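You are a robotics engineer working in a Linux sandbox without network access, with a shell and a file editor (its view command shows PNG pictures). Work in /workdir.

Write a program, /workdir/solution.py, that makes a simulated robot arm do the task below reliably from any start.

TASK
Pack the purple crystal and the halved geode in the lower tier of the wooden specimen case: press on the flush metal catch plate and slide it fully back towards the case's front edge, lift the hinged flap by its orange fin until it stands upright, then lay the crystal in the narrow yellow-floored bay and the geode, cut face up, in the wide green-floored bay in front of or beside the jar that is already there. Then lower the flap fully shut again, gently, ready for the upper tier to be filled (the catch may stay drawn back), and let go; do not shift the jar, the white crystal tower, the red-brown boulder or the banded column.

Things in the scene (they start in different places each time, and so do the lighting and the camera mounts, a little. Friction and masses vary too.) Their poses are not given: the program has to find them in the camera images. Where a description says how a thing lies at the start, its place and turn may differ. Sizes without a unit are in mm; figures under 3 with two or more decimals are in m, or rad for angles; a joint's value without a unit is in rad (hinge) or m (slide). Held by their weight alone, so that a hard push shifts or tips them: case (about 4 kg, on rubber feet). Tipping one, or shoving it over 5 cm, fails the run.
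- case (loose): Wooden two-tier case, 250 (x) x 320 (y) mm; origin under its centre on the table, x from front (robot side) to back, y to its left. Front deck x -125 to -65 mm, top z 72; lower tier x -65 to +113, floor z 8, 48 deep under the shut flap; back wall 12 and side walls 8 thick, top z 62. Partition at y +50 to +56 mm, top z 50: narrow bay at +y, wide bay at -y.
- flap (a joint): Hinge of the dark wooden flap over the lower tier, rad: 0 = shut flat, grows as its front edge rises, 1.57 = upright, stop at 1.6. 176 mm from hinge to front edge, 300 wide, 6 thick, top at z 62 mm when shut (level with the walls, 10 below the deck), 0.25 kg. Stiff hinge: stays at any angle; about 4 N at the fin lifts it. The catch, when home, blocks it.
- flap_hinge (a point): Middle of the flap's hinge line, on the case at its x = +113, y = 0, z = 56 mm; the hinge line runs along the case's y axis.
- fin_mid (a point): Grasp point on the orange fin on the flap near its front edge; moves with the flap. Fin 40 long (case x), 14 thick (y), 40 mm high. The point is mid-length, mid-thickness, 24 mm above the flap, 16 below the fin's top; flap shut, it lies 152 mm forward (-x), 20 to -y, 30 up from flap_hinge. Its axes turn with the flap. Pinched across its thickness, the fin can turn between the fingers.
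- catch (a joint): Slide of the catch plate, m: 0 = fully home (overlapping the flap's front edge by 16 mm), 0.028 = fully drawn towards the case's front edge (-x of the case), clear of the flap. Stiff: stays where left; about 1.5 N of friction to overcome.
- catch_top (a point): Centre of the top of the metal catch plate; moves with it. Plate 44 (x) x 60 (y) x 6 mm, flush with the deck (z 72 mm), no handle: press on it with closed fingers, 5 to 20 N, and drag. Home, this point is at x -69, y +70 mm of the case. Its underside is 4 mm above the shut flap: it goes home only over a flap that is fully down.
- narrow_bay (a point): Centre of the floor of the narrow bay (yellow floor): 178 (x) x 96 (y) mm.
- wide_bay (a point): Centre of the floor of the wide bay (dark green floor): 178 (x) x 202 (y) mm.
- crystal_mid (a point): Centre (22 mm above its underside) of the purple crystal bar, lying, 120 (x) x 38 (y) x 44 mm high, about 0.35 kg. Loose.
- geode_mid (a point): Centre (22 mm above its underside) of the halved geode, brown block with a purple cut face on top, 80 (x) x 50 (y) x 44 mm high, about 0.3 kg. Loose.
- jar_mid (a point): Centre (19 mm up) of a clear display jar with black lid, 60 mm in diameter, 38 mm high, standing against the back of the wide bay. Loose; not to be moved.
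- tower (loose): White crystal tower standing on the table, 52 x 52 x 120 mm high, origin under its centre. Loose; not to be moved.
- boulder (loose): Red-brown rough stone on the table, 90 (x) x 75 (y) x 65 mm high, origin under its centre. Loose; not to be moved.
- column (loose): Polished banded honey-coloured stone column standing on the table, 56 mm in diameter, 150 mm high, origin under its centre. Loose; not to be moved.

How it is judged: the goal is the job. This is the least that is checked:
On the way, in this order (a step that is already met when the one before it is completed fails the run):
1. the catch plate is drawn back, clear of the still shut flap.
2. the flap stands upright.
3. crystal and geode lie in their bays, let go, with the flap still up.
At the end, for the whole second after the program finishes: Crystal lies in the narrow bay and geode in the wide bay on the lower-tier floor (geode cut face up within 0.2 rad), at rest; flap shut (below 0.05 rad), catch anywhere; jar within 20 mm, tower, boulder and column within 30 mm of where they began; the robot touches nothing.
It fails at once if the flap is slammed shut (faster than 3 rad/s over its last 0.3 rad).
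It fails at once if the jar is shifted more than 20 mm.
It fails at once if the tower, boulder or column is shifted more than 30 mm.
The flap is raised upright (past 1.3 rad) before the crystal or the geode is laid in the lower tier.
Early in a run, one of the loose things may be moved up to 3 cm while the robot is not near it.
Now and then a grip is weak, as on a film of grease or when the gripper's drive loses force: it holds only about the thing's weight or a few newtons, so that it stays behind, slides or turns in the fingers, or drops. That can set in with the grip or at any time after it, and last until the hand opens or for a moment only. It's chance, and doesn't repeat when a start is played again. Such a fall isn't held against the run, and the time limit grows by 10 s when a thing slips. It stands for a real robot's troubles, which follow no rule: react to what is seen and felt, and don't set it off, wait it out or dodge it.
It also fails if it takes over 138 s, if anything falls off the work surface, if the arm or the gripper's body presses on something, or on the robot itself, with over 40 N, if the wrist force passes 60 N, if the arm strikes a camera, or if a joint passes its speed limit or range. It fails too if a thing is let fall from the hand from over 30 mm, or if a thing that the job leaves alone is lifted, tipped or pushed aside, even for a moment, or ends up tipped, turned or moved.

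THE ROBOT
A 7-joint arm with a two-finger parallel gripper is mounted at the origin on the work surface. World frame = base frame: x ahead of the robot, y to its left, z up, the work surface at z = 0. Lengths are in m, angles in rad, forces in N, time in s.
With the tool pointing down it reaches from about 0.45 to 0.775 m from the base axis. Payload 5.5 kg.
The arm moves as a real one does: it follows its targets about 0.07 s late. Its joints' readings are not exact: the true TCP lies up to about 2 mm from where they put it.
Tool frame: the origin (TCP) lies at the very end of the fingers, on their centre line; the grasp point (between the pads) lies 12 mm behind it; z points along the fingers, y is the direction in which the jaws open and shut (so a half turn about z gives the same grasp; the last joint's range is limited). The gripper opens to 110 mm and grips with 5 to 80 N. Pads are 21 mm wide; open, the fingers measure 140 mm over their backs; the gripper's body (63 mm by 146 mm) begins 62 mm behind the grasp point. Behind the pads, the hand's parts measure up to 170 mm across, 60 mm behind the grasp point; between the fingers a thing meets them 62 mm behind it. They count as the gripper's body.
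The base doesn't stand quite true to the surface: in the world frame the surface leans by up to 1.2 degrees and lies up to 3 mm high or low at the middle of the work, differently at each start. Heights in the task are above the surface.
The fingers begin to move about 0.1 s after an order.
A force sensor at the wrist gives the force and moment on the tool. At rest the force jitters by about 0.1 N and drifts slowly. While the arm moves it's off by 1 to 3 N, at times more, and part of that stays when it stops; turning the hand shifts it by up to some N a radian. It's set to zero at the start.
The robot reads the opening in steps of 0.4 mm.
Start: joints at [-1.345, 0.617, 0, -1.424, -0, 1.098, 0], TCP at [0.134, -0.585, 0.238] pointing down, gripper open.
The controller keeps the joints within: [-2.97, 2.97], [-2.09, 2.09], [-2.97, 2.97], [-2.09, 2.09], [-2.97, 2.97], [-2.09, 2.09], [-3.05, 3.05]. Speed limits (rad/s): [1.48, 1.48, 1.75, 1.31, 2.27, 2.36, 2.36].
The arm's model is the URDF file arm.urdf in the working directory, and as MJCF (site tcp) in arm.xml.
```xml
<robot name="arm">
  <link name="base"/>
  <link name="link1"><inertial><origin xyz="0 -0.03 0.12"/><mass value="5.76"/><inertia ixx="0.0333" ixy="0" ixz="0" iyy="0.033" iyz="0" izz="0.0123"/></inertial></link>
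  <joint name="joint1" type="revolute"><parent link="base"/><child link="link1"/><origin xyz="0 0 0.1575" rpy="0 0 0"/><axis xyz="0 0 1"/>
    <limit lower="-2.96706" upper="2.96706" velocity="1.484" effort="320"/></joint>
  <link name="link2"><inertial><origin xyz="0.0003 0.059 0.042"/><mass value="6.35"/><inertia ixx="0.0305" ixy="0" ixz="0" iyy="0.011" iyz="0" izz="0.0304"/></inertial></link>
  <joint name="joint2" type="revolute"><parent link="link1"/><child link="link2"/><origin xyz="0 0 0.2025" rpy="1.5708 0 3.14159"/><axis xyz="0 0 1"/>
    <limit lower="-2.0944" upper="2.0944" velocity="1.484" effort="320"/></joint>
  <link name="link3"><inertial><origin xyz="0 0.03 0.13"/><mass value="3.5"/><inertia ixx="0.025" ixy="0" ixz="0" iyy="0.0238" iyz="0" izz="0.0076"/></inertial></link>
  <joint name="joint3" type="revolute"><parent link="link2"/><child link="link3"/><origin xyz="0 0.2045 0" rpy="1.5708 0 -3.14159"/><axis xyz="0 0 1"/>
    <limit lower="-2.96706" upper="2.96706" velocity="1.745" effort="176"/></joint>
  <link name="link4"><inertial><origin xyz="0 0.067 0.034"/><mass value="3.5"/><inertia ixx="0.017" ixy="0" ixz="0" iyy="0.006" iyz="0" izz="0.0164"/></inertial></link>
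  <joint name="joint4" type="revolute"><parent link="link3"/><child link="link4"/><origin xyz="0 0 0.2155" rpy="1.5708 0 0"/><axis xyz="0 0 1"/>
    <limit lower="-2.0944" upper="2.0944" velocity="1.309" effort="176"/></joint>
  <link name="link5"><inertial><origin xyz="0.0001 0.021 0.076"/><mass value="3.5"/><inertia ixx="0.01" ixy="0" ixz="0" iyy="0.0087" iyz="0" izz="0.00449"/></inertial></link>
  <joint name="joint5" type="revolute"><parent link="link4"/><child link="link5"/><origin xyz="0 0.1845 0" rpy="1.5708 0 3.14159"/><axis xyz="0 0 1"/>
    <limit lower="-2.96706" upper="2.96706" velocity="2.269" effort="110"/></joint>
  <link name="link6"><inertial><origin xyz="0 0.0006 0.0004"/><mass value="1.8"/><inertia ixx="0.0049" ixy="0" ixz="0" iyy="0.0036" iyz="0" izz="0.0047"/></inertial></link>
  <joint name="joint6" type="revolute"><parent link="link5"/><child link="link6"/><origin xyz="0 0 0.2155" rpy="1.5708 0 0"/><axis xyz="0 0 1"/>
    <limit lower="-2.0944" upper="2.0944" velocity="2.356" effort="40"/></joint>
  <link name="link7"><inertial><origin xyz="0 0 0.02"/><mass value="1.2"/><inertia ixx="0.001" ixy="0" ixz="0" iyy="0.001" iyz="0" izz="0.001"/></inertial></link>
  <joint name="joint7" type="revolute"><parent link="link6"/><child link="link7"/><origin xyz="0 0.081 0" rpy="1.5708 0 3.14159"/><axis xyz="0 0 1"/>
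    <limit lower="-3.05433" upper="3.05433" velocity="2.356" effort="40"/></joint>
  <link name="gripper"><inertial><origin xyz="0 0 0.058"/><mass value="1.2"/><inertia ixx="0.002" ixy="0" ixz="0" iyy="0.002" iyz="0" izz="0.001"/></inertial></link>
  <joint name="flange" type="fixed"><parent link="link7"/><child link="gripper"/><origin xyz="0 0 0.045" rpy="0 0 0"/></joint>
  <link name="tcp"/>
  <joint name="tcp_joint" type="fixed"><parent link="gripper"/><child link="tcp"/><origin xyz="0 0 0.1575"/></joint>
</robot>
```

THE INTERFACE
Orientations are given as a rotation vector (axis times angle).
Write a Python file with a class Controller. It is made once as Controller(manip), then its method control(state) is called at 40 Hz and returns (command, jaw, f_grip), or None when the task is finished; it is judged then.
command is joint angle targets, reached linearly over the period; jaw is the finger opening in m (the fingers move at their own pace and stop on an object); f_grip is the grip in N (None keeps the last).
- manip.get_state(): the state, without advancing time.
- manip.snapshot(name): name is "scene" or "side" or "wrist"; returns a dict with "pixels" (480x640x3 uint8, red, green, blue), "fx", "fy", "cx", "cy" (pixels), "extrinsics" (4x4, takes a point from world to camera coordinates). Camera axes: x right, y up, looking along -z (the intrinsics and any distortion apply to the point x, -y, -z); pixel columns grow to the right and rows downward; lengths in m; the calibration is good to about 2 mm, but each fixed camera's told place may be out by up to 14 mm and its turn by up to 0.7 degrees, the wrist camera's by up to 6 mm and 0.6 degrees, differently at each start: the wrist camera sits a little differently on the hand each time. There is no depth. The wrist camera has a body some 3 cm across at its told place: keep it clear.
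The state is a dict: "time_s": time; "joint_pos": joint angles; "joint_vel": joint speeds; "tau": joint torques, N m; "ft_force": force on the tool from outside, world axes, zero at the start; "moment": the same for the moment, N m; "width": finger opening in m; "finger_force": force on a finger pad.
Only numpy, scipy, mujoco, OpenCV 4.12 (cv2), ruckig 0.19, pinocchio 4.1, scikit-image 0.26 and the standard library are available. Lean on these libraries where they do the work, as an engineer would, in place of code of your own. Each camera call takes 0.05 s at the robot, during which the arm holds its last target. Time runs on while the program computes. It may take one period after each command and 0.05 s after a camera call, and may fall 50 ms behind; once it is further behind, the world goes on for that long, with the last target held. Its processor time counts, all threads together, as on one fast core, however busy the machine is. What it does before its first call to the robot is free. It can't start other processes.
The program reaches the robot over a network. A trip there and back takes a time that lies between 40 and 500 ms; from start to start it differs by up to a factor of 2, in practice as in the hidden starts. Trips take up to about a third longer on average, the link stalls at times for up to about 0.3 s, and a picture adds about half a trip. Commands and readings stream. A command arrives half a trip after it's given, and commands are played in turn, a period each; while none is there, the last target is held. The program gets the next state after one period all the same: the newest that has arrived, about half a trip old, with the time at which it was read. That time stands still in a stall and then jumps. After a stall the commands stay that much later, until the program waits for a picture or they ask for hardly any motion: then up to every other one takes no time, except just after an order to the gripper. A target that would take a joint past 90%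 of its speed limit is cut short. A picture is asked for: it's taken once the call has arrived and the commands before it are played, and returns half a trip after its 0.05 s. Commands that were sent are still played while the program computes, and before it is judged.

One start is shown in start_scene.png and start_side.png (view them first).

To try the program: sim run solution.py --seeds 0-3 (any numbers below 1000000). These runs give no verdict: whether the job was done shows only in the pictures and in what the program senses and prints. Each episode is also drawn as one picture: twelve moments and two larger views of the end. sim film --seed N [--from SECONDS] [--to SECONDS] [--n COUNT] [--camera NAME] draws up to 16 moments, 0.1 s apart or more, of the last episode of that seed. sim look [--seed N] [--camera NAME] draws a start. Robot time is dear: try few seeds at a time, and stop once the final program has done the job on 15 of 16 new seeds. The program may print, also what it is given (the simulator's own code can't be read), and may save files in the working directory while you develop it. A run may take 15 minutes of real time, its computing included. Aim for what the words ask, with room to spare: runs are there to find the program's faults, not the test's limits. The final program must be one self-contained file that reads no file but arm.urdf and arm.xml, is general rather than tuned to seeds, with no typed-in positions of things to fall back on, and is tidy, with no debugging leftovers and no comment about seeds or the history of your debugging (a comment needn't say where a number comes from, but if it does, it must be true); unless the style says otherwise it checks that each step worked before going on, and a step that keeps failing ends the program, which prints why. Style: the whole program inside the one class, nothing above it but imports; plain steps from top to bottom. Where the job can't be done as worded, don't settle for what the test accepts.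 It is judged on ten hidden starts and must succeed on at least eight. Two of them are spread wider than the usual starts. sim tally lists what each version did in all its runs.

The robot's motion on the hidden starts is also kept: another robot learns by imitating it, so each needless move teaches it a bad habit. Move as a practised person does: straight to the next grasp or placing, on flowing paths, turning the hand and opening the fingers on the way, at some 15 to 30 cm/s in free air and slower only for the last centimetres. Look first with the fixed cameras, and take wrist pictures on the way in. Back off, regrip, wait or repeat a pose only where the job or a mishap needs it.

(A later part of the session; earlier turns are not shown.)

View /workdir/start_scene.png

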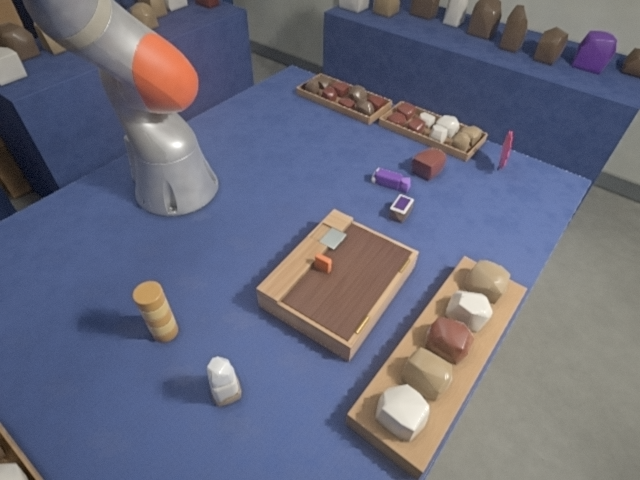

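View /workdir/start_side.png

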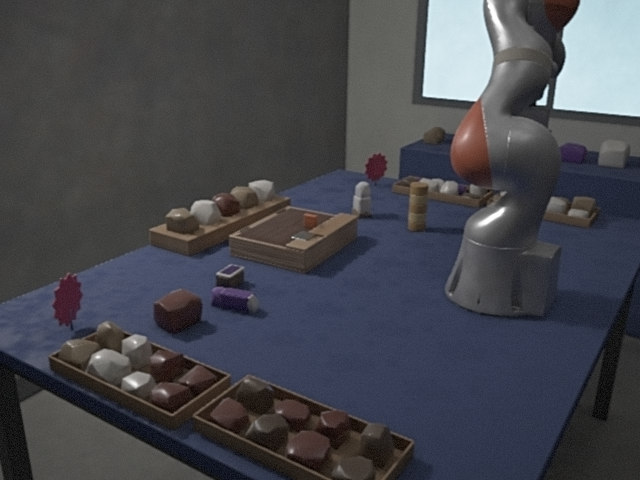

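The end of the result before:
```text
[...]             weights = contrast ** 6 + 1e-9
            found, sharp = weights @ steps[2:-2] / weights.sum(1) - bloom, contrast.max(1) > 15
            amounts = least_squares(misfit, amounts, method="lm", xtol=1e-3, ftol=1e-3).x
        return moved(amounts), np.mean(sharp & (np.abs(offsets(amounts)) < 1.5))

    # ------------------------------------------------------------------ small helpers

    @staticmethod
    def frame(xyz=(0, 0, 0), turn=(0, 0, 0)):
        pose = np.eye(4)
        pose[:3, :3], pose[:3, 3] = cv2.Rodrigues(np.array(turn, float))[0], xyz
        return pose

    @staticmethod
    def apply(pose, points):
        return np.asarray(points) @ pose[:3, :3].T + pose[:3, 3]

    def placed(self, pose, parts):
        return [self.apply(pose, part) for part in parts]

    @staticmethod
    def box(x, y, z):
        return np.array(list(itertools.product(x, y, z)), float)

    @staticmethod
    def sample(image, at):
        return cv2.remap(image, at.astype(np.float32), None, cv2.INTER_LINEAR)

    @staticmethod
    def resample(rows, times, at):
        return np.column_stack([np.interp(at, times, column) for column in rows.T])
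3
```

```bash
cd /workdir && cat -n solution.py | sed -n 1,380p
```

```bash
cd /workdir && cat -n solution.py | sed -n 381,800p
```

```text
     1	import itertools
     2	from types import SimpleNamespace
     3	
     4	import cv2
     5	import mujoco
     6	import numpy as np
     7	from scipy.ndimage import convolve1d
     8	from scipy.optimize import least_squares, minimize
     9	from scipy.spatial.transform import Rotation
    10	
    11	
    12	class Controller:
    13	    """Packs the crystal and the geode into the specimen case.
    14	
    15	    The steps are generators that yield one command a period. Poses are 4x4 matrices in the world
    16	    frame, a thing's origin is under its centre, and a "part" is the list of corners of a convex solid.
    17	    """
    18	
    19	    PERIOD = 0.025
    20	    FAST, SLOW = 0.27, 0.09
    21	    TRIES = 4
    22	    SEEN, SURE = 0.36, 0.55  # scores of a search: enough where the thing was expected, and enough anywhere
    23	    STIFFNESS = 25000  # of the arm against something hard, N/m
    24	    WRIST_BACK = 0.2835  # from the TCP to the wrist centre
    25	    DOWN = np.diag([-1.0, 1, -1])  # tool pointing down, its camera on the +x side
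    26	    AHEAD, EXTENT = 0.48, (0.29, 0.6)  # middle and half size of the stretch of table that is searched
    27	    UPRIGHT, DRAWN, FLOOR = 1.57, 0.028, 0.008
    28	
    29	    SIZES = {"case": (0.250, 0.320, 0.067), "crystal": (0.120, 0.038, 0.044), "column": (0.056, 0.056, 0.150),
    30	             "tower": (0.052, 0.052, 0.120), "boulder": (0.090, 0.075, 0.065), "geode": (0.080, 0.050, 0.044),
    31	             "jar": (0.060, 0.060, 0.038)}
    32	    OUTSIDE = ("crystal", "column", "tower", "boulder", "geode")  # in the order in which they are looked for
    33	    BAYS = {"crystal": (0.056, 0.152), "geode": (-0.152, 0.050)}  # span along the case's y
    34	
    35	    # Colours: least hue, greatest hue (degrees), least chroma, greatest chroma.
    36	    COLOURS = {"purple": (35, 85, 0.08, 9), "red": (-30, 15, 0.12, 9), "honey": (-110, -32, 0.11, 9),
    37	               "wood": (-110, 20, 0, 9), "grey": (-180, 180, 0, 0.11)}
    38	    # What a thing looks like: the colours expected at fractions of its height.
    39	    LAYERS = {"case": [("wood grey", 0.1), ("wood grey", 0.95)],
    40	              "crystal": [("purple", 0.3), ("purple", 0.55), ("purple", 0.8)],
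    41	              "column": [("honey", 0.05), ("honey", 0.5), ("honey", 0.98)],
    42	              "tower": [("grey", 0.15), ("grey", 0.5), ("grey", 0.85)],
    43	              "boulder": [("red", 0.2), ("red", 0.5), ("red", 0.8)],
    44	              "geode": [("purple", 1.0), ("purple", 1.0), ("purple grey", 1.0), ("purple grey wood", 0.3)],
    45	              "jar": [("grey", 1.0)]}
    46	
    47	    def __init__(self, manip):
    48	        cv2.setNumThreads(1)
    49	        self.manip = manip
    50	        self.model = mujoco.MjModel.from_xml_path("arm.xml")
    51	        self.data = mujoco.MjData(self.model)
    52	        self.state = self.joints = self.pose = None  # the last reading; the last command, as joints and as a pose
    53	        self.jaw, self.grip = 0.11, 10.0
    54	        self.mounts = dict.fromkeys(("scene", "side", "wrist"), np.eye(4))  # corrections to the cameras' told places
    55	        self.case, self.flap, self.things = None, 0.0, {}
    56	        self.seen_close = set()  # the things that the wrist camera has measured
    57	        self.unsure = set()  # the stones that no picture has yet shown plainly
    58	        self.held = None  # name of the thing in the hand, and its pose in the tool frame
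    59	        self.last_held = None  # the hand's pose at the last reading that showed the grip intact
    60	        self.steps = self.job()
    61	
    62	    def control(self, state):
    63	        self.state = state
    64	        try:
    65	            return next(self.steps, None)
    66	        except RuntimeError as reason:
    67	            print(f"Stopped: {reason}")
    68	            return None
    69	
    70	    # ------------------------------------------------------------------ the job
    71	
    72	    def job(self):
    73	        self.joints = np.array(self.state["joint_pos"], float)
    74	        self.pose = self.tool_at(self.joints)
    75	        scene = self.look("scene")
    76	        self.spot_case(scene)
    77	        self.calibrate_wrist_camera()
    78	        close_up = yield from self.approach_case()
    79	        self.spot_things(scene)
    80	        self.update_things(close_up)
    81	        yield from self.draw_catch()
    82	        yield from self.swing_flap(self.UPRIGHT)
    83	        yield from self.pack("crystal")
    84	        yield from self.pack("geode")
    85	        yield from self.swing_flap(0.0)
    86	        yield from self.move((self.raised(self.pose, 0.07), self.FAST))
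    87	        print("Done: crystal and geode packed, flap shut.")
    88	
    89	    def spot_case(self, scene):
    90	        self.case, score = self.search(scene, "case", self.frame((self.AHEAD, 0, 0)), self.EXTENT, 0.01, np.linspace(-0.6, 0.6, 21))
    91	        if score < 0.6:
    92	            raise RuntimeError("the case is not to be seen")
    93	
    94	    def spot_things(self, scene):
    95	        """Line the scene camera up on the measured case, then find the other things in its picture."""
    96	        self.mounts["scene"], _ = self.fit_camera(scene, self.warmth(scene), self.placed(self.case, self.case_shell()), 0.008)
    97	        scene.from_world = self.mounts["scene"] @ scene.from_world
    98	        self.hide(scene, self.placed(self.case, self.case_shell()))
    99	        for name in self.OUTSIDE:
   100	            self.things[name], score = self.search_table(scene, name)
   101	            if score < self.SURE and name not in self.BAYS:
   102	                self.unsure.add(name)
   103	            self.hide(scene, self.placed(self.things[name], self.thing_parts(name)))
   104	
   105	    def calibrate_wrist_camera(self):
   106	        """Work out how the camera sits on the hand from where it sees the open fingers."""
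   107	        view = self.make_view(self.manip.snapshot("wrist"))
   108	        fingers = self.placed(self.pose, self.finger_parts(self.state["width"]))
   109	        self.mounts["wrist"], fit = self.fit_camera(view, view.pixels, fingers, 0.003)
   110	        if fit < 0.6:
   111	            raise RuntimeError("the wrist camera does not show the fingers where they should be")
   112	
   113	    def approach_case(self):
   114	        """Come in over the case, fingers closing, and measure its pose."""
   115	        self.jaw = 0.0
   116	        for _ in range(self.TRIES):
   117	            yield from self.travel(self.over_case((0.01, 0, 0.27)))
   118	            view = self.look("wrist")
   119	            rough, _ = self.search(view, "case", self.case, (0.07, 0.07), 0.005, np.linspace(-0.2, 0.2, 11))
   120	            self.case, fit = self.fit_case(view, rough, (0.02, 0.02, 0.006, 0.01, 0.01, 0.05))
   121	            if fit > 0.75:
   122	                return view
   123	        raise RuntimeError("the case's outline cannot be made out")
   124	
   125	    def draw_catch(self):
   126	        """Press on the catch plate with closed fingers and drag it to its front stop."""
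   127	        slide = 0.0
   128	        for _ in range(self.TRIES):
   129	            rest = self.force()
   130	            lean = self.lean_to_reach((-0.1, 0.07, 0.072))
   131	            tip_edge = 0.0105 * abs(np.sin(lean))
   132	            self.jaw = 0.0
   133	            yield from self.travel(self.hand(self.case, (-0.067 - slide, 0.07, 0.073 + tip_edge), lean=lean), settle=True)
   134	            if (yield from self.touch(rest, force=2.5, lead=0.0006, depth=0.005)):
   135	                drag = -(self.DRAWN - slide + 0.002) * self.case[:3, 0]
   136	                yield from self.move((self.frame(drag) @ self.pose, 0.05))
   137	            yield from self.move((self.raised(self.pose, 0.03), self.FAST),
   138	                                 (self.over_case((-0.075, 0.025, 0.15)), self.FAST), jaw=0.05)
   139	            view = self.look("wrist")
   140	            self.track_case(view)
   141	            slide = self.measure_catch(view)
   142	            if slide > self.DRAWN - 0.003:
   143	                return
   144	        raise RuntimeError("the catch does not slide back")
   145	
   146	    def swing_flap(self, goal):
   147	        """Pinch the fin and lead it round the hinge; the fin turns between the fingers."""
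   148	        for _ in range(self.TRIES):
   149	            rest = self.force()
   150	            yield from self.travel(self.at_fin(self.flap), jaw=0.05, settle=True)
   151	            swung = yield from self.close_on(0.014, grip=13)
   152	            if swung:
   153	                beyond = goal + (goal - self.flap) * (0.035 if goal else 0.018)  # the fin creeps as it turns in the pinch
   154	                arc = [(self.at_fin(angle), 0.16) for angle in np.linspace(self.flap, beyond, 17)[1:]]
   155	                swung = yield from self.move(*arc, holding=0.014)
   156	            if swung and goal == 0:
   157	                yield from self.touch(rest, force=6, lead=0.0009, depth=0.014)
   158	            yield from self.open_to(0.05)
   159	            if not (swung and self.measure_flap(self.look("wrist"), goal - 0.3, goal + 0.3)):
   160	                yield from self.move((self.raised(self.pose, max(0.26 - self.pose[2, 3], 0.03)), self.FAST),
   161	                                     (self.over_case((0.04, -0.02, 0.28)), self.FAST))
   162	                if not self.measure_flap(self.look("wrist"), 0, 1.6):
   163	                    raise RuntimeError("the fin is not to be seen")
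   164	            if abs(self.flap - goal) < (0.09 if goal else 0.04):
   165	                return
   166	        raise RuntimeError(f"the flap stays at {self.flap:.2f} rad instead of going to {goal:.2f}")
   167	
   168	    def pack(self, name):
   169	        """Fetch a thing from wherever it lies and lay it in its bay."""
   170	        for _ in range(self.TRIES):
   171	            yield from self.find(name)
   172	            if self.in_bay(name):
   173	                return
   174	            if (yield from self.pick(name)) and (yield from self.lay(name)):
   175	                return
   176	        raise RuntimeError(f"the {name} could not be laid in its bay")
   177	
   178	    def find(self, name):
   179	        """Come in over a thing, hand turned for the grasp, and measure it and its neighbours."""
   180	        for camera in ("scene", "side", None):
   181	            grasp = self.plan_grasp(name)
   182	            yield from self.travel(self.raised(grasp.pose, 0.21), jaw=grasp.opening)
   183	            if name in self.update_things(self.look("wrist"), wanted=name):
   184	                return
   185	            if camera:
   186	                view = self.look(camera)
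   187	                for other in self.OUTSIDE:
   188	                    if other != name:
   189	                        self.hide(view, self.placed(self.things[other], self.thing_parts(other)))
   190	                pose, score = self.search_table(view, name)
   191	                if score > self.SEEN:
   192	                    self.things[name] = pose
   193	        raise RuntimeError(f"the {name} is not to be seen lying the right way up")
   194	
   195	    def pick(self, name):
   196	        grasp = self.plan_grasp(name)
   197	        if self.gaps(self.within_reach(grasp.pose)[None], self.hand_parts(grasp.opening), self.obstacles(but=name, doubt=0)).min() < 0:
   198	            raise RuntimeError(f"there is no room for the hand around the {name}")
   199	        yield from self.travel(grasp.pose, jaw=grasp.opening, settle=True)
   200	        if not (yield from self.close_on(grasp.width, grip=18)):
   201	            yield from self.open_to(grasp.opening)
   202	            return False
   203	        self.held = name, np.linalg.inv(grasp.pose) @ self.things.pop(name)
   204	        return True
   205	
   206	    def lay(self, name):
   207	        """Carry the thing to its bay, set it down and let go; False if it does not then lie there."""
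   208	        width = self.state["width"]
   209	        carried = yield from self.carry_to_bay(name, width)
   210	        self.things[name] = self.set_down(name, self.last_held @ self.held[1])
   211	        self.held = None
   212	        if not carried:
   213	            print(f"The {name} slipped from the fingers.")
   214	            return False
   215	        yield from self.open_to(width + 0.012)
   216	        view = self.look("wrist")
   217	        purple = self.apply(self.things[name], self.purple_part(name))
   218	        return self.average(view, self.evidence(view, "purple", 0), purple) > 0.5 and self.in_bay(name)
   219	
   220	    def carry_to_bay(self, name, width):
   221	        """Stop once above the bay to check the hold, the case and the jar; False if the thing is lost."""
   222	        if not (yield from self.travel(self.raised(self.plan_placing(), 0.1), holding=width)):
   223	            return False
   224	        view = self.look("wrist")
   225	        slid = self.check_hold(view)
   226	        if self.track_case(view) > 0.004:  # the case has moved: draw back until its front edge shows too
   227	            back = self.frame(-0.06 * self.case[:3, 0]) @ self.raised(self.pose, 0.05)
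   228	            if not (yield from self.travel(back, holding=width)):
   229	                return False
   230	            self.track_case(self.look("wrist"))
   231	        elif name == "geode":
   232	            self.locate_jar(view)
   233	        rest = self.force()
   234	        self.grip = 11  # a lighter grip gives way if the floor comes early
   235	        if not (yield from self.travel(self.raised(self.plan_placing(), 0.0015), holding=width, settle=True)):
   236	            return False
   237	        yield from self.touch(rest, force=2.5, lead=0.001, depth=0.008 + slid)
   238	        return True
   239	
   240	    def in_bay(self, name):
   241	        corners = self.apply(np.linalg.inv(self.case) @ self.things[name], self.block(name))
   242	        low, high = self.BAYS[name]
   243	        return bool(np.all(corners.min(0)[:2] > (-0.069, low - 0.004)) and np.all(corners.max(0) < (0.117, high + 0.004, 0.056)))
   244	
   245	    # ------------------------------------------------------------------ choosing hand poses
   246	
   247	    def hand(self, base, point, yaw=0.0, lean=0.0):
   248	        """Tool pointing down at a point of `base`; `lean` swings the fingers towards the camera's side."""
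   249	        return base @ self.frame(point, (0, 0, yaw)) @ self.frame(turn=(0, np.pi - lean, 0))
   250	
   251	    def lean_to_reach(self, point):
   252	        radius = np.hypot(*self.apply(self.case, point)[:2])
   253	        return np.arcsin((radius - np.clip(radius, 0.43, 0.74)) / self.WRIST_BACK)
   254	
   255	    def over_case(self, point):
   256	        return self.hand(self.case, point, lean=self.lean_to_reach(point))
   257	
   258	    def at_fin(self, angle):
   259	        return self.over_case(self.apply(self.flap_frame(angle), (-0.152, -0.02, 0.03))) @ self.frame((0, 0, 0.012))
   260	
   261	    def raised(self, pose, height):
   262	        return self.frame(height * self.case[:3, 2]) @ pose
   263	
   264	    def within_reach(self, pose):
   265	        """The pose, tipped about the TCP if the wrist would otherwise be too near the base or too far from it."""
   266	        wrist = pose[:2, 3] - self.WRIST_BACK * pose[:2, 2]
   267	        radius = np.hypot(*wrist)
   268	        tilt = (radius - np.clip(radius, 0.423, 0.77)) / self.WRIST_BACK
   269	        tipped = self.frame(turn=np.array([wrist[1], -wrist[0], 0]) / radius * tilt) @ pose
   270	        tipped[:3, 3] = pose[:3, 3]
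   271	        return tipped
   272	
   273	    def plan_grasp(self, name):
   274	        """The grasp from above that leaves the most room for the least turning of the hand."""
   275	        obstacles = self.obstacles(but=name)
   276	        length, breadth, _ = self.SIZES[name]
   277	        now, options = self.to_polar(self.pose)[3], []
   278	        for quarter, spare in itertools.product((0, 2) if length > 0.1 else range(4), (0.026, 0.014)):
   279	            width = length if quarter % 2 else breadth
   280	            shifts = (0, -0.008, 0.008) if quarter % 2 else (0, -0.008, 0.008, -0.016, -0.024)
   281	            choices = list(itertools.product(shifts, (0.012, 0.022)))
   282	            base = self.things[name] @ self.frame(turn=(0, 0, quarter * np.pi / 2))
   283	            poses = [self.hand(base, (shift, 0, height)) for shift, height in choices]
   284	            tipped, parts = np.array([self.within_reach(pose) for pose in poses]), self.hand_parts(width + spare)
   285	            gaps = np.min([self.gaps(self.raised(tipped, up), parts, obstacles).min((1, 2)) for up in (0, 0.06)], 0)
   286	            yaw = self.to_polar(poses[0])[3]
   287	            for (shift, height), pose, gap in zip(choices, poses, gaps):
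   288	                cost = 5 * max(0.014 - gap, 0) + 0.003 * (abs(yaw - now) + abs(yaw)) + (abs(yaw) > 2.9)
   289	                cost += 0.8 * abs(shift) + height - 0.8 * spare + 0.3 * width
   290	                options.append(SimpleNamespace(pose=pose, width=width, opening=width + spare, cost=cost))
   291	        return min(options, key=lambda option: option.cost)
   292	
   293	    def plan_placing(self):
   294	        """The hand pose that puts the held thing on its bay's floor with the most room all round."""
   295	        name, in_hand = self.held
   296	        low, high = self.BAYS[name]
   297	        thing_axis = (self.DOWN @ in_hand[:3, :3])[:, 0]
   298	        yaw = np.round(np.arctan2(thing_axis[1], thing_axis[0]) / (np.pi / 2)) * np.pi / 2
   299	        spots = list(itertools.product(np.arange(-0.012, 0.025, 0.002), (0, -0.03, 0.03) if name == "geode" else (0,)))
   300	        poses = np.array([self.case @ self.frame((x, (low + high) / 2 + y, self.FLOOR), (0, 0, yaw)) for x, y in spots]) @ np.linalg.inv(in_hand)
   301	        gaps = self.gaps(poses, self.moving_parts(self.state["width"] + 0.012), self.obstacles()).min(2)
   302	        costs = np.maximum(0.022 - gaps, 0) ** 2
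   303	        return poses[np.argmin(costs.sum(1) + 0.0005 * np.abs(spots).sum(1))]
   304	
   305	    # ------------------------------------------------------------------ moving
   306	
   307	    def travel(self, goal, jaw=None, holding=None, settle=False):
   308	        """Go to `goal` by the shortest route that keeps clear; with `settle`, end on a slow straight descent."""
   309	        start, obstacles = self.pose, self.obstacles()
   310	        before, after = self.moving_parts(holding or self.jaw), self.moving_parts(holding or jaw or self.jaw)
   311	        ends = [(pose, self.gaps(pose[None], parts, obstacles)) for pose, parts in ((start, before), (self.within_reach(goal), after))]
   312	        last = [(self.raised(goal, 0.025), self.FAST), (goal, self.SLOW)] if settle else [(goal, self.FAST)]
   313	        entry = last[0][0]
   314	        middle = self.from_polar(np.array([self.to_polar(start) + self.to_polar(entry)]) / 2)[0]
   315	        beside = np.copysign(0.22, self.apply(np.linalg.inv(self.case), middle[:3, 3])[1])
   316	        routes = []
   317	        blind = self.unsure and np.linalg.norm(goal[:2, 3] - start[:2, 3]) > 0.12
   318	        for level in (0.195, 0.23, 0.265, 0.29) if blind else (0.07, 0.1, 0.125, 0.15, 0.17, 0.195, 0.23, 0.265, 0.29):
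   319	            out, back = (self.raised(pose, max(level - pose[2, 3], 0)) for pose in (start, entry))
   320	            round_flap = middle.copy()
   321	            round_flap[:3, 3] = self.apply(self.case, (-0.03, beside, (out[2, 3] + back[2, 3]) / 2))
   322	            routes += [[out, back], [out, round_flap, back]]
   323	        routes.sort(key=lambda route: np.linalg.norm(np.diff([pose[:3, 3] for pose in (start, *route, entry)], axis=0), axis=1).sum())
   324	        best, most = None, -np.inf
   325	        for route in routes:
   326	            legs = [(pose, self.FAST) for pose in route] + last
   327	            track = self.path(legs)[::3]
   328	            poses, free = self.from_polar(track), self.jaws_free_from(track)
   329	            gaps = np.vstack([self.gaps(poses[:free], before, obstacles), self.gaps(poses[free:], after, obstacles)])
   330	            needed = 0.025
   331	            for end, gap in ends:  # close to either end there is no more room than at that end
   332	                away = np.linalg.norm(poses[:, :2, 3] - end[:2, 3], axis=1)[:, None, None]
   333	                needed = np.minimum(needed, gap - 0.2 * np.abs(gap) - 0.0015 + 0.5 * away)
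   334	            room = (gaps - needed).min()
   335	            if room > most:
   336	                best, most = legs, room
   337	            if room >= 0:
   338	                break
   339	        if most < -0.02:
   340	            raise RuntimeError("there is no clear way for the hand")
   341	        return (yield from self.move(*best, jaw=jaw, holding=holding))
   342	
   343	    def move(self, *legs, jaw=None, holding=None):
   344	        """Flow through (pose, speed) legs. If the width `holding` is lost, ease to a stop and return False."""
   345	        track = self.path(legs)
   346	        free = self.jaws_free_from(track)
   347	        for index, pose in enumerate(self.from_polar(track)):
   348	            if jaw is not None and index == free:
   349	                self.jaw = jaw
   350	            yield self.command(pose)
   351	            if holding and self.state["width"] < holding - 0.006:
   352	                easing = index + np.cumsum(np.linspace(1, 0, 11)[1:])
   353	                for pose in self.from_polar(self.resample(track, np.arange(len(track)), easing)):
   354	                    yield self.command(pose)
   355	                return False
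   356	            if holding:
   357	                self.last_held = self.tool_at(self.state["joint_pos"])
   358	        return True
   359	
   360	    @staticmethod
   361	    def jaws_free_from(track):
   362	        """The row at which the fingers change their opening: once they have risen clear, or halfway."""
   363	        return min([*np.flatnonzero(track[:, 2] > track[0, 2] + 0.065), len(track) // 2])
   364	
   365	    def path(self, legs):
   366	        """One row of polar coordinates a period: the legs at their speeds, with corners and ends rounded off."""
   367	        nodes, speeds = [self.to_polar(self.pose)], []
   368	        for pose, speed in legs:
   369	            nodes += list(np.linspace(nodes[-1], self.to_polar(self.within_reach(pose)), 9)[1:])
   370	            speeds += [speed] * 8
   371	        nodes = np.array(nodes)
   372	        poses = self.from_polar(nodes)
   373	        spans = np.max([np.linalg.norm(np.diff(poses[:, :3, 3], axis=0), axis=1) / speeds,
   374	                        np.abs(np.diff(nodes[:, 3:], axis=0)).max(1) / 1.6,
   375	                        np.abs(np.diff(self.elbow(poses))) / 0.9], axis=0)
   376	        times = np.r_[0, np.cumsum(spans)] / self.PERIOD
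   377	        window = np.hanning(19)
   378	        track = self.resample(nodes, times, np.arange(-7, times[-1] + 9))
   379	        return convolve1d(track, window / window.sum(), axis=0, mode="nearest")
   380
```

```text
   381	    def touch(self, rest, force, lead, depth):
   382	        """Sink until `force` is felt. The arm is stiff and its readings come late, so the command never
   383	        runs more than `lead` ahead of the last reading; that bounds the press."""
   384	        start, up, sunk = self.pose, self.case[:3, 2], 0.0
   385	        for _ in range(round(15 / self.PERIOD)):
   386	            reached = (start[:3, 3] - self.tool_at(self.state["joint_pos"])[:3, 3]) @ up
   387	            felt = (self.state["ft_force"] - rest) @ up
   388	            if reached > -0.002 and felt > force:
   389	                if felt > 18:  # it came early: ease off
   390	                    yield from self.move((self.raised(self.pose, (felt - 10) / self.STIFFNESS), self.SLOW))
   391	                return True
   392	            if reached > depth:
   393	                break
   394	            sunk = max(sunk, reached + lead)
   395	            yield self.command(self.raised(start, -sunk))
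   396	        return False
   397	
   398	    def close_on(self, width, grip):
   399	        """Close gently; True if the fingers stop on something of about this width."""
   400	        self.grip = grip
   401	        for self.jaw in np.linspace(self.jaw, width - 0.004, 8):
   402	            yield self.command(self.pose)
   403	        self.jaw = 0.0
   404	        for _ in range(round(1.5 / self.PERIOD)):
   405	            yield self.command(self.pose)
   406	            if self.state["width"] < width - 0.008:
   407	                return False
   408	            if self.state["width"] < width + 0.004 and self.state["finger_force"] > 0.7 * grip:
   409	                return True
   410	        return self.state["width"] < width + 0.008
   411	
   412	    def open_to(self, width):
   413	        self.jaw = width
   414	        for _ in range(9):
   415	            yield self.command(self.pose)
   416	
   417	    def force(self):
   418	        return np.array(self.manip.get_state()["ft_force"])
   419	
   420	    # ------------------------------------------------------------------ kinematics
   421	
   422	    def command(self, pose):
   423	        """Joint targets for a pose near the last one; joint 3 stays put, which keeps the elbow up."""
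   424	        jacobian, free = np.zeros((6, 7)), [0, 1, 3, 4, 5, 6]
   425	        for _ in range(3):
   426	            now = self.tool_at(self.joints)
   427	            error = np.r_[pose[:3, 3] - now[:3, 3], np.cross(now[:3, :3].T, pose[:3, :3].T).sum(0) / 2]
   428	            mujoco.mj_comPos(self.model, self.data)
   429	            mujoco.mj_jacSite(self.model, self.data, jacobian[:3], jacobian[3:], 0)
   430	            self.joints[free] += np.linalg.solve(jacobian[:, free], error)
   431	        self.pose = pose
   432	        return self.joints.copy(), self.jaw, self.grip
   433	
   434	    def tool_at(self, joints):
   435	        self.data.qpos[:] = joints
   436	        mujoco.mj_kinematics(self.model, self.data)
   437	        pose = np.eye(4)
   438	        pose[:3, :3], pose[:3, 3] = self.data.site_xmat[0].reshape(3, 3), self.data.site_xpos[0]
   439	        return pose
   440	
   441	    def elbow(self, poses):
   442	        """Bend of the elbow, from the triangle of upper arm (0.42) and forearm (0.4) on the shoulder (0.36 up)."""
   443	        wrist = poses[:, :3, 3] - self.WRIST_BACK * poses[:, :3, 2] - (0, 0, 0.36)
   444	        return np.arccos(np.clip((np.sum(wrist ** 2, 1) - 0.42 ** 2 - 0.4 ** 2) / (2 * 0.42 * 0.4), -1, 1))
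   445	
   446	    def to_polar(self, pose):
   447	        """Radius, bearing and height about the base, then the hand's yaw from that bearing, its pitch and roll."""
   448	        x, y, z = pose[:3, 3]
   449	        bearing = np.arctan2(y, x)
   450	        turn = self.frame(turn=(0, 0, -bearing))[:3, :3] @ pose[:3, :3] @ self.DOWN
   451	        return np.r_[np.hypot(x, y), bearing, z, Rotation.from_matrix(turn).as_euler("ZYX")]
   452	
   453	    def from_polar(self, track):
   454	        radius, bearing, z, yaw, pitch, roll = track.T
   455	        poses = np.tile(np.eye(4), (len(track), 1, 1))
   456	        poses[:, :3, :3] = Rotation.from_euler("ZYX", np.c_[yaw + bearing, pitch, roll]).as_matrix() @ self.DOWN
   457	        poses[:, :3, 3] = np.c_[radius * np.cos(bearing), radius * np.sin(bearing), z]
   458	        return poses
   459	
   460	    # ------------------------------------------------------------------ shapes and clearances
   461	
   462	    def finger_parts(self, width):
   463	        """What the wrist camera sees of the hand: the palm, the pads and the fingers behind them."""
   464	        parts = [self.box((-0.0217, 0.0217), (-0.073, 0.073), (-0.10, -0.074))]
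   465	        for side in (-1, 1):
   466	            parts.append(self.box((-0.0105, 0.0105), side * (width / 2 + np.array([0, 0.003])), (-0.0265, 0)))
   467	            parts.append(self.box((-0.0105, 0.0105), side * (width / 2 + np.array([0.003, 0.0145])), (-0.074, 0)))
   468	        return parts
   469	
   470	    def hand_parts(self, width):
   471	        """What must keep clear: the fingers, the gripper's body, the camera and the wrist."""
   472	        body = max(0.073, width / 2 + 0.03)
   473	        return [*(self.box((-0.0105, 0.0105), side * (width / 2 + np.array([0, 0.015])), (-0.072, 0)) for side in (-1, 1)),
   474	                self.box((-0.0315, 0.0315), (-body, body), (-0.16, -0.072)),
   475	                self.box((-0.086, -0.05), (-0.042, -0.005), (-0.16, -0.118)),
   476	                self.box((-0.06, 0.06), (-0.06, 0.06), (-0.3, -0.16))]
   477	
   478	    def moving_parts(self, width):
   479	        return self.hand_parts(width) + ([self.apply(self.held[1], self.block(self.held[0]))] if self.held else [])
   480	
   481	    def case_shell(self):
   482	        return [self.box((-0.125, -0.065), (-0.16, 0.16), (0.002, 0.072)), self.box((-0.065, 0.125), (-0.16, 0.16), (0.002, 0.062))]
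   483	
   484	    def case_walls(self):
   485	        return [self.case_shell()[0], self.box((0.113, 0.125), (-0.16, 0.16), (0, 0.062)),
   486	                self.box((-0.065, 0.113), (0.152, 0.16), (0, 0.062)), self.box((-0.065, 0.113), (-0.16, -0.152), (0, 0.062)),
   487	                self.box((-0.065, 0.113), (0.05, 0.056), (0, 0.05))]
   488	
   489	    def flap_frame(self, angle):
   490	        return self.frame((0.113, 0, 0.056), (0, angle, 0))
   491	
   492	    def flap_part(self, angle):
   493	        return self.apply(self.flap_frame(angle), self.box((-0.176, 0), (-0.15, 0.15), (0, 0.006)))
   494	
   495	    def fin_part(self, angle):
   496	        return self.apply(self.flap_frame(angle), self.box((-0.171, -0.133), (-0.0265, -0.0135), (0.006, 0.045)))
   497	
   498	    def catch_part(self, slide):
   499	        return self.box((-0.091 - slide, -0.047 - slide), (0.04, 0.1), (0.0719, 0.072))
   500	
   501	    def block(self, name, margin=0.0):
   502	        x, y = np.array(self.SIZES[name][:2]) / 2 + margin
   503	        return self.box((-x, x), (-y, y), (0, self.SIZES[name][2]))
   504	
   505	    def thing_parts(self, name, margin=0.0):
   506	        """A box, or for the things whose turn is not measured three boxes that make a hexagon round them."""
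   507	        radius = {"column": 0.028, "tower": 0.032, "jar": 0.03}.get(name)
   508	        if radius is None:
   509	            return [self.block(name, margin)]
   510	        radius += margin
   511	        bar = self.box((-radius, radius), (-0.58 * radius, 0.58 * radius), (0, self.SIZES[name][2]))
   512	        return [self.apply(self.frame(turn=(0, 0, turn * np.pi / 3)), bar) for turn in range(3)]
   513	
   514	    def gem_part(self, name):
   515	        """The purple and white portion: the geode's cut face with its rim, or the whole bevelled crystal."""
   516	        if name == "geode":
   517	            return self.box((-0.035, 0.035), (-0.021, 0.021), (0.0439, 0.044))
   518	        return np.vstack([self.box((-0.06, 0.06), (-0.011, 0.011), (0.012, 0.032)), self.box((-0.05, 0.05), (-0.019, 0.019), (0.006, 0.038)),
   519	                          self.box((-0.05, 0.05), (-0.013, 0.013), (0, 0.044))])
   520	
   521	    def purple_part(self, name):
   522	        """The same without the geode's white rim or the crystal's white foot, which is at its -x end."""
   523	        if name == "geode":
   524	            return self.box((-0.0285, 0.0285), (-0.016, 0.016), (0.0439, 0.044))
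   525	        return np.vstack([self.box((-0.044, 0.057), (-0.011, 0.011), (0.012, 0.032)), self.box((-0.044, 0.045), (-0.017, 0.017), (0.006, 0.038)),
   526	                          self.box((-0.044, 0.045), (-0.012, 0.012), (0, 0.044))])
   527	
   528	    def obstacles(self, but=None, doubt=0.015):
   529	        """Everything as boxes; things not yet measured from close by are taken `doubt` wider all round."""
   530	        parts = self.placed(self.case, self.case_walls() + [self.flap_part(self.flap), self.fin_part(self.flap)])
   531	        if "jar" not in self.things:  # it could be anywhere along the back of the wide bay
   532	            parts.append(self.apply(self.case, self.box((0.045, 0.113), (-0.152, 0.05), (0, 0.046))))
   533	        for name, pose in self.things.items():
   534	            if name != but:
   535	                parts += self.placed(pose, self.thing_parts(name, 0 if name in self.seen_close else doubt))
   536	        return parts
   537	
   538	    @staticmethod
   539	    def gaps(poses, parts, obstacles):
   540	        """Gap between boxes along their best separating face normal, indexed [pose, part, obstacle]."""
   541	        def centres_and_edges(corners):
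   542	            corners = np.array(corners)
   543	            return corners.mean(1), (corners[:, [4, 2, 1]] - corners[:, :1]) / 2
   544	        centres, edges = centres_and_edges(parts)
   545	        centres = centres @ poses[:, :3, :3].transpose(0, 2, 1) + poses[:, None, :3, 3]
   546	        edges = (edges @ poses[:, None, :3, :3].transpose(0, 1, 3, 2))[:, :, None]
   547	        other_centres, other_edges = centres_and_edges(obstacles)
   548	        apart = (centres[:, :, None] - other_centres)[..., None]
   549	        overlap = np.abs(edges @ other_edges.transpose(0, 2, 1))
   550	        gaps = []
   551	        for own, reach in ((edges, overlap.sum(-1)), (other_edges, overlap.sum(-2))):
   552	            size = np.linalg.norm(own, axis=-1)
   553	            gaps.append(((np.abs(own @ apart)[..., 0] - reach) / size - size).max(-1))
   554	        return np.maximum(*gaps)
   555	
   556	    def set_down(self, name, pose):
   557	        """The pose laid level at the mean height of what is under its two halves: table, floor, deck or wall."""
   558	        local = np.linalg.inv(self.case) @ pose
   559	        level = self.frame((*local[:2, 3], 0), (0, 0, np.arctan2(local[1, 0], local[0, 0])))
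   560	        halves = [np.clip(self.block(name), (low, -1, 0), (high, 1, 1)) for low, high in ((-1, 0), (0, 1))]
   561	        walls = self.case_walls()
   562	        tops = np.array([wall[:, 2].max() for wall in walls])
   563	        ground = self.FLOOR if abs(local[0, 3]) < 0.125 and abs(local[1, 3]) < 0.16 else 0
   564	        level[2, 3] = np.where(self.gaps(level[None], halves, walls)[0] < -0.006, tops, ground).max(1).mean()
   565	        return self.case @ level
   566	
   567	    # ------------------------------------------------------------------ measuring
   568	
   569	    def search_table(self, view, name):
   570	        """Look for a thing all over the table in front of the robot."""
   571	        x, y, _ = self.apply(np.linalg.inv(self.case), (self.AHEAD, 0, 0))
   572	        middle = self.case @ self.frame((x, y, 0), (0, 0, -np.arctan2(self.case[1, 0], self.case[0, 0])))
   573	        return self.search(view, name, middle, self.EXTENT, 0.006, self.turns(name, 10))
   574	
   575	    def turns(self, name, count):
   576	        length, breadth, _ = self.SIZES[name]
   577	        return [0.0] if length == breadth else np.arange(count) * np.pi / count
   578	
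   579	    def update_things(self, view, wanted=None):
   580	        """Look for each thing near where it was last known to be; returns the names of those seen."""
   581	        seen = set()
   582	        for name in self.OUTSIDE:
   583	            pose = self.locate_gem(view, name, wanted) if name in self.BAYS else self.locate_stone(view, name)
   584	            if pose is not None:
   585	                self.things[name] = pose
   586	                seen.add(name)
   587	            self.hide(view, self.placed(self.things[name], self.thing_parts(name)))
   588	        self.seen_close |= seen
   589	        self.unsure -= seen
   590	        return seen
   591	
   592	    def locate_stone(self, view, name):
   593	        view = self.without_case(view)
   594	        guess, score = self.search_table(view, name) if name in self.unsure else (None, 0)
   595	        pose, score = self.search_near(view, name, guess if score > self.SURE else self.things[name], 0.07)
   596	        return pose if score > self.SEEN else None
   597	
   598	    def search_near(self, view, name, pose, within):
   599	        return self.search(view, name, pose, (within, within), 0.003, self.turns(name, 16))
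   600	
   601	    def locate_gem(self, view, name, wanted):
   602	        """Place and turn of the crystal or the geode, fitted to its silhouette, and the right way round."""
   603	        def moved(steps):
   604	            return pose @ self.frame((*0.004 * steps[:2], 0), (0, 0, 0.08 * steps[2]))
   605	        if name != wanted and self.in_bay(name):
   606	            return None
   607	        pose, score = self.search_near(view, name, self.things[name], 0.09)
   608	        if score < self.SEEN:
   609	            return None
   610	        evidence, part = self.evidence(view, "purple grey", 1), self.gem_part(name)
   611	        options = {"initial_simplex": np.vstack([np.zeros(3), np.eye(3)]), "xatol": 0.04, "fatol": np.inf}
   612	        for _ in range(2):
   613	            pose = self.set_down(name, pose)
   614	            pose = moved(minimize(lambda steps: -self.cover(view, evidence, self.apply(moved(steps), part)),
   615	                                  np.zeros(3), method="Nelder-Mead", options=options).x)
   616	        purple, pose = self.evidence(view, "purple", 1), self.set_down(name, pose)
   617	        return max(pose, pose @ self.frame(turn=(0, 0, np.pi)),
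   618	                   key=lambda way_round: self.cover(view, purple, self.apply(way_round, self.purple_part(name))))
   619	
   620	    def without_case(self, view):
   621	        clear = SimpleNamespace(**vars(view))
   622	        self.hide(clear, self.placed(self.case, self.case_shell() + [self.flap_part(self.flap)]))
   623	        return clear
   624	
   625	    def fit_camera(self, view, image, parts, spread):
   626	        """The correction to a camera's place that lays the outline of known parts on the edges in its picture."""
   627	        own = SimpleNamespace(**{**vars(view), "from_world": np.eye(4)})
   628	        parts = self.placed(view.from_world, parts)
   629	        start = self.scan_outline(own, image, parts, 2.5 * spread)
   630	        return self.fit_outline(own, image, parts, start, [spread] * 3 + [0.005] * 3, (3, 3, 2))
   631	
   632	    def fit_case(self, view, start, spread):
   633	        warmth = self.warmth(view)
   634	        near_table = cv2.dilate(np.uint8(warmth < -12), np.ones((27, 27), np.uint8))
   635	        view = SimpleNamespace(**{**vars(view), "open": view.open * near_table})
   636	        return self.fit_outline(view, warmth, self.case_shell(), start, spread, (12, 5, 2), bloom=0.4)
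   637	
   638	    def track_case(self, view):
   639	        """Follow the case if it has moved on the table, and return by how much."""
   640	        if self.held:
   641	            self.hide(view, self.placed(self.pose @ self.held[1], self.thing_parts(self.held[0])))
   642	        if self.flap > 0.1:
   643	            self.hide(view, self.placed(self.case, [np.vstack([self.flap_part(self.flap + more) for more in (-0.1, 0.1)])]))
   644	        best, most = self.case, 0.7
   645	        for shift in sorted(itertools.product(np.linspace(-0.03, 0.03, 7), repeat=2), key=np.linalg.norm):
   646	            pose, fit = self.fit_case(view, self.case @ self.frame((*shift, 0)), (0.005, 0.005, 1e-4, 1e-4, 1e-4, 0.01))
   647	            if fit > most + 0.05:
   648	                best, most = pose, fit
   649	            if most > 0.8:
   650	                break
   651	        moved, self.case = np.linalg.norm(best[:3, 3] - self.case[:3, 3]), best
   652	        return moved
   653	
   654	    def measure_catch(self, view):
   655	        """How far the grey plate has slid."""
   656	        return self.best_match(view, self.evidence(view, "grey", 1), self.catch_part, np.arange(0, 0.0315, 0.001))[0]
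   657	
   658	    def measure_flap(self, view, least, most):
   659	        """Update the flap's angle from the fin, which is redder than all around it; False if it is not in sight."""
   660	        redness = view.pixels[..., 0] - view.pixels[..., 1]
   661	        evidence = np.clip(redness - cv2.blur(redness, (151, 151)) - 10, -15, 15) * view.open
   662	        angle, match = self.best_match(view, evidence, self.fin_part, np.arange(max(least, 0), min(most, 1.6) + 0.005, 0.01))
   663	        if match > 2:
   664	            self.flap = angle
   665	        return match > 2
   666	
   667	    def locate_jar(self, view):
   668	        """Find where along the back of the wide bay the jar's lid is."""
   669	        back = self.case @ self.frame((0.075, -0.051, self.FLOOR))
   670	        pose, score = self.search(view, "jar", back, (0, 0.072), 0.003, [0.0])
   671	        if score > 0.1:
   672	            self.things["jar"] = pose
   673	            self.seen_close.add("jar")
   674	
   675	    def check_hold(self, view):
   676	        """Allow for it if the held thing has slid down the fingers, and return by how much."""
   677	        name, in_hand = self.held
   678	        evidence, purple = self.evidence(view, "purple", 1), self.apply(self.pose @ in_hand, self.purple_part(name))
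   679	        slides = np.arange(0, 0.025, 0.002)
   680	        covers = np.array([self.cover(view, evidence, purple + slide * self.pose[:3, 2]) for slide in slides])
   681	        if covers.max() - covers[0] < 0.08 * self.cover(view, view.open, purple):
   682	            return 0.0
   683	        self.held = name, self.frame((0, 0, slides[covers.argmax()])) @ in_hand
   684	        return slides[covers.argmax()]
   685	
   686	    # ------------------------------------------------------------------ pictures
   687	
   688	    def look(self, camera):
   689	        view = self.make_view(self.manip.snapshot(camera))
   690	        view.from_world = self.mounts[camera] @ view.from_world
   691	        if camera == "wrist":
   692	            self.hide(view, self.placed(self.pose, self.finger_parts(max(self.jaw, self.manip.get_state()["width"]))))
   693	        return view
   694	
   695	    @staticmethod
   696	    def make_view(shot):
   697	        """Hue and chroma come from the log ratios of red and blue to green, which shade does not change.
   698	        `open` is 0 where something already accounted for blocks the view."""
   699	        pixels = shot["pixels"].astype(np.float32)
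   700	        red, green, blue = cv2.split(cv2.log(cv2.GaussianBlur(pixels, (3, 3), 0.6) + 8))
   701	        chroma, hue = cv2.cartToPolar(green - red, green - blue, angleInDegrees=True)
   702	        return SimpleNamespace(pixels=pixels, chroma=chroma, hue=hue - 180, open=np.ones(hue.shape, np.float32),
   703	                               lens=np.array([[shot["fx"], 0, shot["cx"]], [0, shot["fy"], shot["cy"]], [0, 0, 1]]),
   704	                               from_world=np.diag([1.0, -1, -1, 1]) @ shot["extrinsics"])
   705	
   706	    @staticmethod
   707	    def warmth(view):
   708	        return view.pixels[..., 0] - view.pixels[..., 2]
   709	
   710	    def project(self, view, points):
   711	        rays = self.apply(view.from_world, points) @ view.lens.T
   712	        return rays[..., :2] / np.maximum(rays[..., 2:], 0.01)
   713	
   714	    def silhouette(self, view, parts):
   715	        mask = np.zeros(view.hue.shape, np.uint8)
   716	        for part in parts:
   717	            cv2.fillConvexPoly(mask, cv2.convexHull((self.project(view, part) * 16).astype(np.int32)), 1, shift=4)
   718	        return mask
   719	
   720	    def hide(self, view, parts):
   721	        view.open = view.open * (1 - cv2.dilate(self.silhouette(view, parts), np.ones((5, 5), np.uint8)))
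   722	
   723	    def evidence(self, view, colours, against):
   724	        """1 where a pixel has one of the colours, -`against` where it has another, 0 where it is hidden."""
   725	        found = False
   726	        for low, high, least, most in map(self.COLOURS.get, colours.split()):
   727	            found = found | (view.hue >= low) & (view.hue <= high) & (view.chroma >= least) & (view.chroma < most)
   728	        return np.where(found, view.open, -against * view.open)
   729	
   730	    def cover(self, view, evidence, part):
   731	        """Sum of the evidence over a part's silhouette."""
   732	        mask = self.silhouette(view, [part])
   733	        return cv2.mean(evidence, mask)[0] * cv2.countNonZero(mask)
   734	
   735	    def average(self, view, evidence, part):
   736	        """Mean of the evidence over a part's visible pixels; small if hardly any are visible."""
   737	        return self.cover(view, evidence, part) / max(self.cover(view, view.open, part), 600)
   738	
   739	    def best_match(self, view, evidence, part_at, values):
   740	        """The value of one of the case's joints that best explains the picture, and how well it does."""
   741	        best = max(values, key=lambda value: self.cover(view, evidence, self.apply(self.case, part_at(value))))
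   742	        return best, self.average(view, evidence, self.apply(self.case, part_at(best)))
   743	
   744	    def search(self, view, name, base, extent, cell, yaws):
   745	        """Warp the picture into plans of the table at a thing's heights and match its footprint in them."""
   746	        length, breadth, height = self.SIZES[name]
   747	        rim, reach = int(0.7 * max(length, breadth) / cell), (np.array(extent) / cell).astype(int)
   748	        left, bottom = -(reach + rim) * cell
   749	        plans = []
   750	        for colours, level in self.LAYERS[name]:
   751	            plane = np.array([[cell, 0, left], [0, cell, bottom], [0, 0, level * height], [0, 0, 1]])
   752	            plans.append(cv2.warpPerspective(self.evidence(view, colours, 0.4), view.lens @ view.from_world[:3] @ base @ plane,
   753	                                             2 * (reach + rim) + 1, flags=cv2.INTER_LINEAR | cv2.WARP_INVERSE_MAP))
   754	        plan = np.mean(plans, 0)
   755	        y, x = np.mgrid[-rim:rim + 1, -rim:rim + 1] * cell
   756	        inset = 0 if name == "case" else 0.005
   757	        best, most = base, -1
   758	        for yaw in yaws:
   759	            along, across = x * np.cos(yaw) + y * np.sin(yaw), y * np.cos(yaw) - x * np.sin(yaw)
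   760	            stamp = np.clip((np.minimum(length / 2 - abs(along), breadth / 2 - abs(across)) - inset) / cell + 0.5, 0, 1)
   761	            _, score, _, at = cv2.minMaxLoc(cv2.matchTemplate(plan, (stamp / stamp.sum()).astype(np.float32), cv2.TM_CCORR))
   762	            if score > most:
   763	                best, most = base @ self.frame([*(at - reach) * cell, 0], (0, 0, yaw)), score
   764	        return best, most
   765	
   766	    def outline(self, view, parts):
   767	        """Points along the visible outline of the parts, with their outward normals in the picture."""
   768	        points, normals = [], []
   769	        for part in parts:
   770	            flat = self.project(view, part)
   771	            hull = cv2.convexHull(flat.astype(np.float32), returnPoints=False)[:, 0]
   772	            for i, j in zip(hull, np.roll(hull, -1)):
   773	                run = flat[j] - flat[i]
   774	                count = min(int(np.hypot(*run) / 4), 60)
   775	                points.append(np.linspace(part[i], part[j], count + 2)[1:-1])
   776	                normals.append(np.tile([run[1], -run[0]], (count, 1)) / np.hypot(*run))
   777	        points, normals = np.vstack(points), np.vstack(normals)
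   778	        free = cv2.erode(view.open, np.ones((7, 7))) * (1 - self.silhouette(view, parts))
   779	        keep = self.sample(free, self.project(view, points)[:, None] + normals[:, None] * [[2.5], [6]]).min(1) > 0.99
   780	        return points[keep], normals[keep]
   781	
   782	    def scan_outline(self, view, image, parts, within):
   783	        """The shift of the parts that puts their outline on the strongest edges."""
   784	        slope = np.atleast_3d(np.hypot(cv2.Sobel(image, -1, 1, 0), cv2.Sobel(image, -1, 0, 1))).sum(2)
   785	        slope = cv2.GaussianBlur(np.sqrt(slope), (0, 0), 1.2)
   786	        shifts = np.array(list(itertools.product(np.linspace(-within, within, 17), repeat=3)))
   787	        trials = self.project(view, self.outline(view, parts)[0][::2] + shifts[:, None])
   788	        return self.frame(shifts[self.sample(slope, trials).sum(1).argmax()])
   789	
   790	    def fit_outline(self, view, image, parts, start, spread, reaches, bloom=0.0):
   791	        """Pull the parts' outline onto the edges within each reach (pixels) in turn; `spread` is how far the pose
   792	        is expected to be out, `bloom` by how many pixels the parts look too large. Returns the pose and the share
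   793	        of the outline that lies on an edge."""
   794	        def moved(amounts):
   795	            return start @ self.frame(*np.split(amounts * spread, 2))
   796	        def offsets(amounts):
   797	            return np.sum((self.project(view, self.apply(moved(amounts), points)) - origins) * normals, 1) - found
   798	        def misfit(amounts):
   799	            return np.r_[0.4 * np.arcsinh(2 * offsets(amounts)[sharp]), amounts]
   800	        amounts = np.zeros(6)
```

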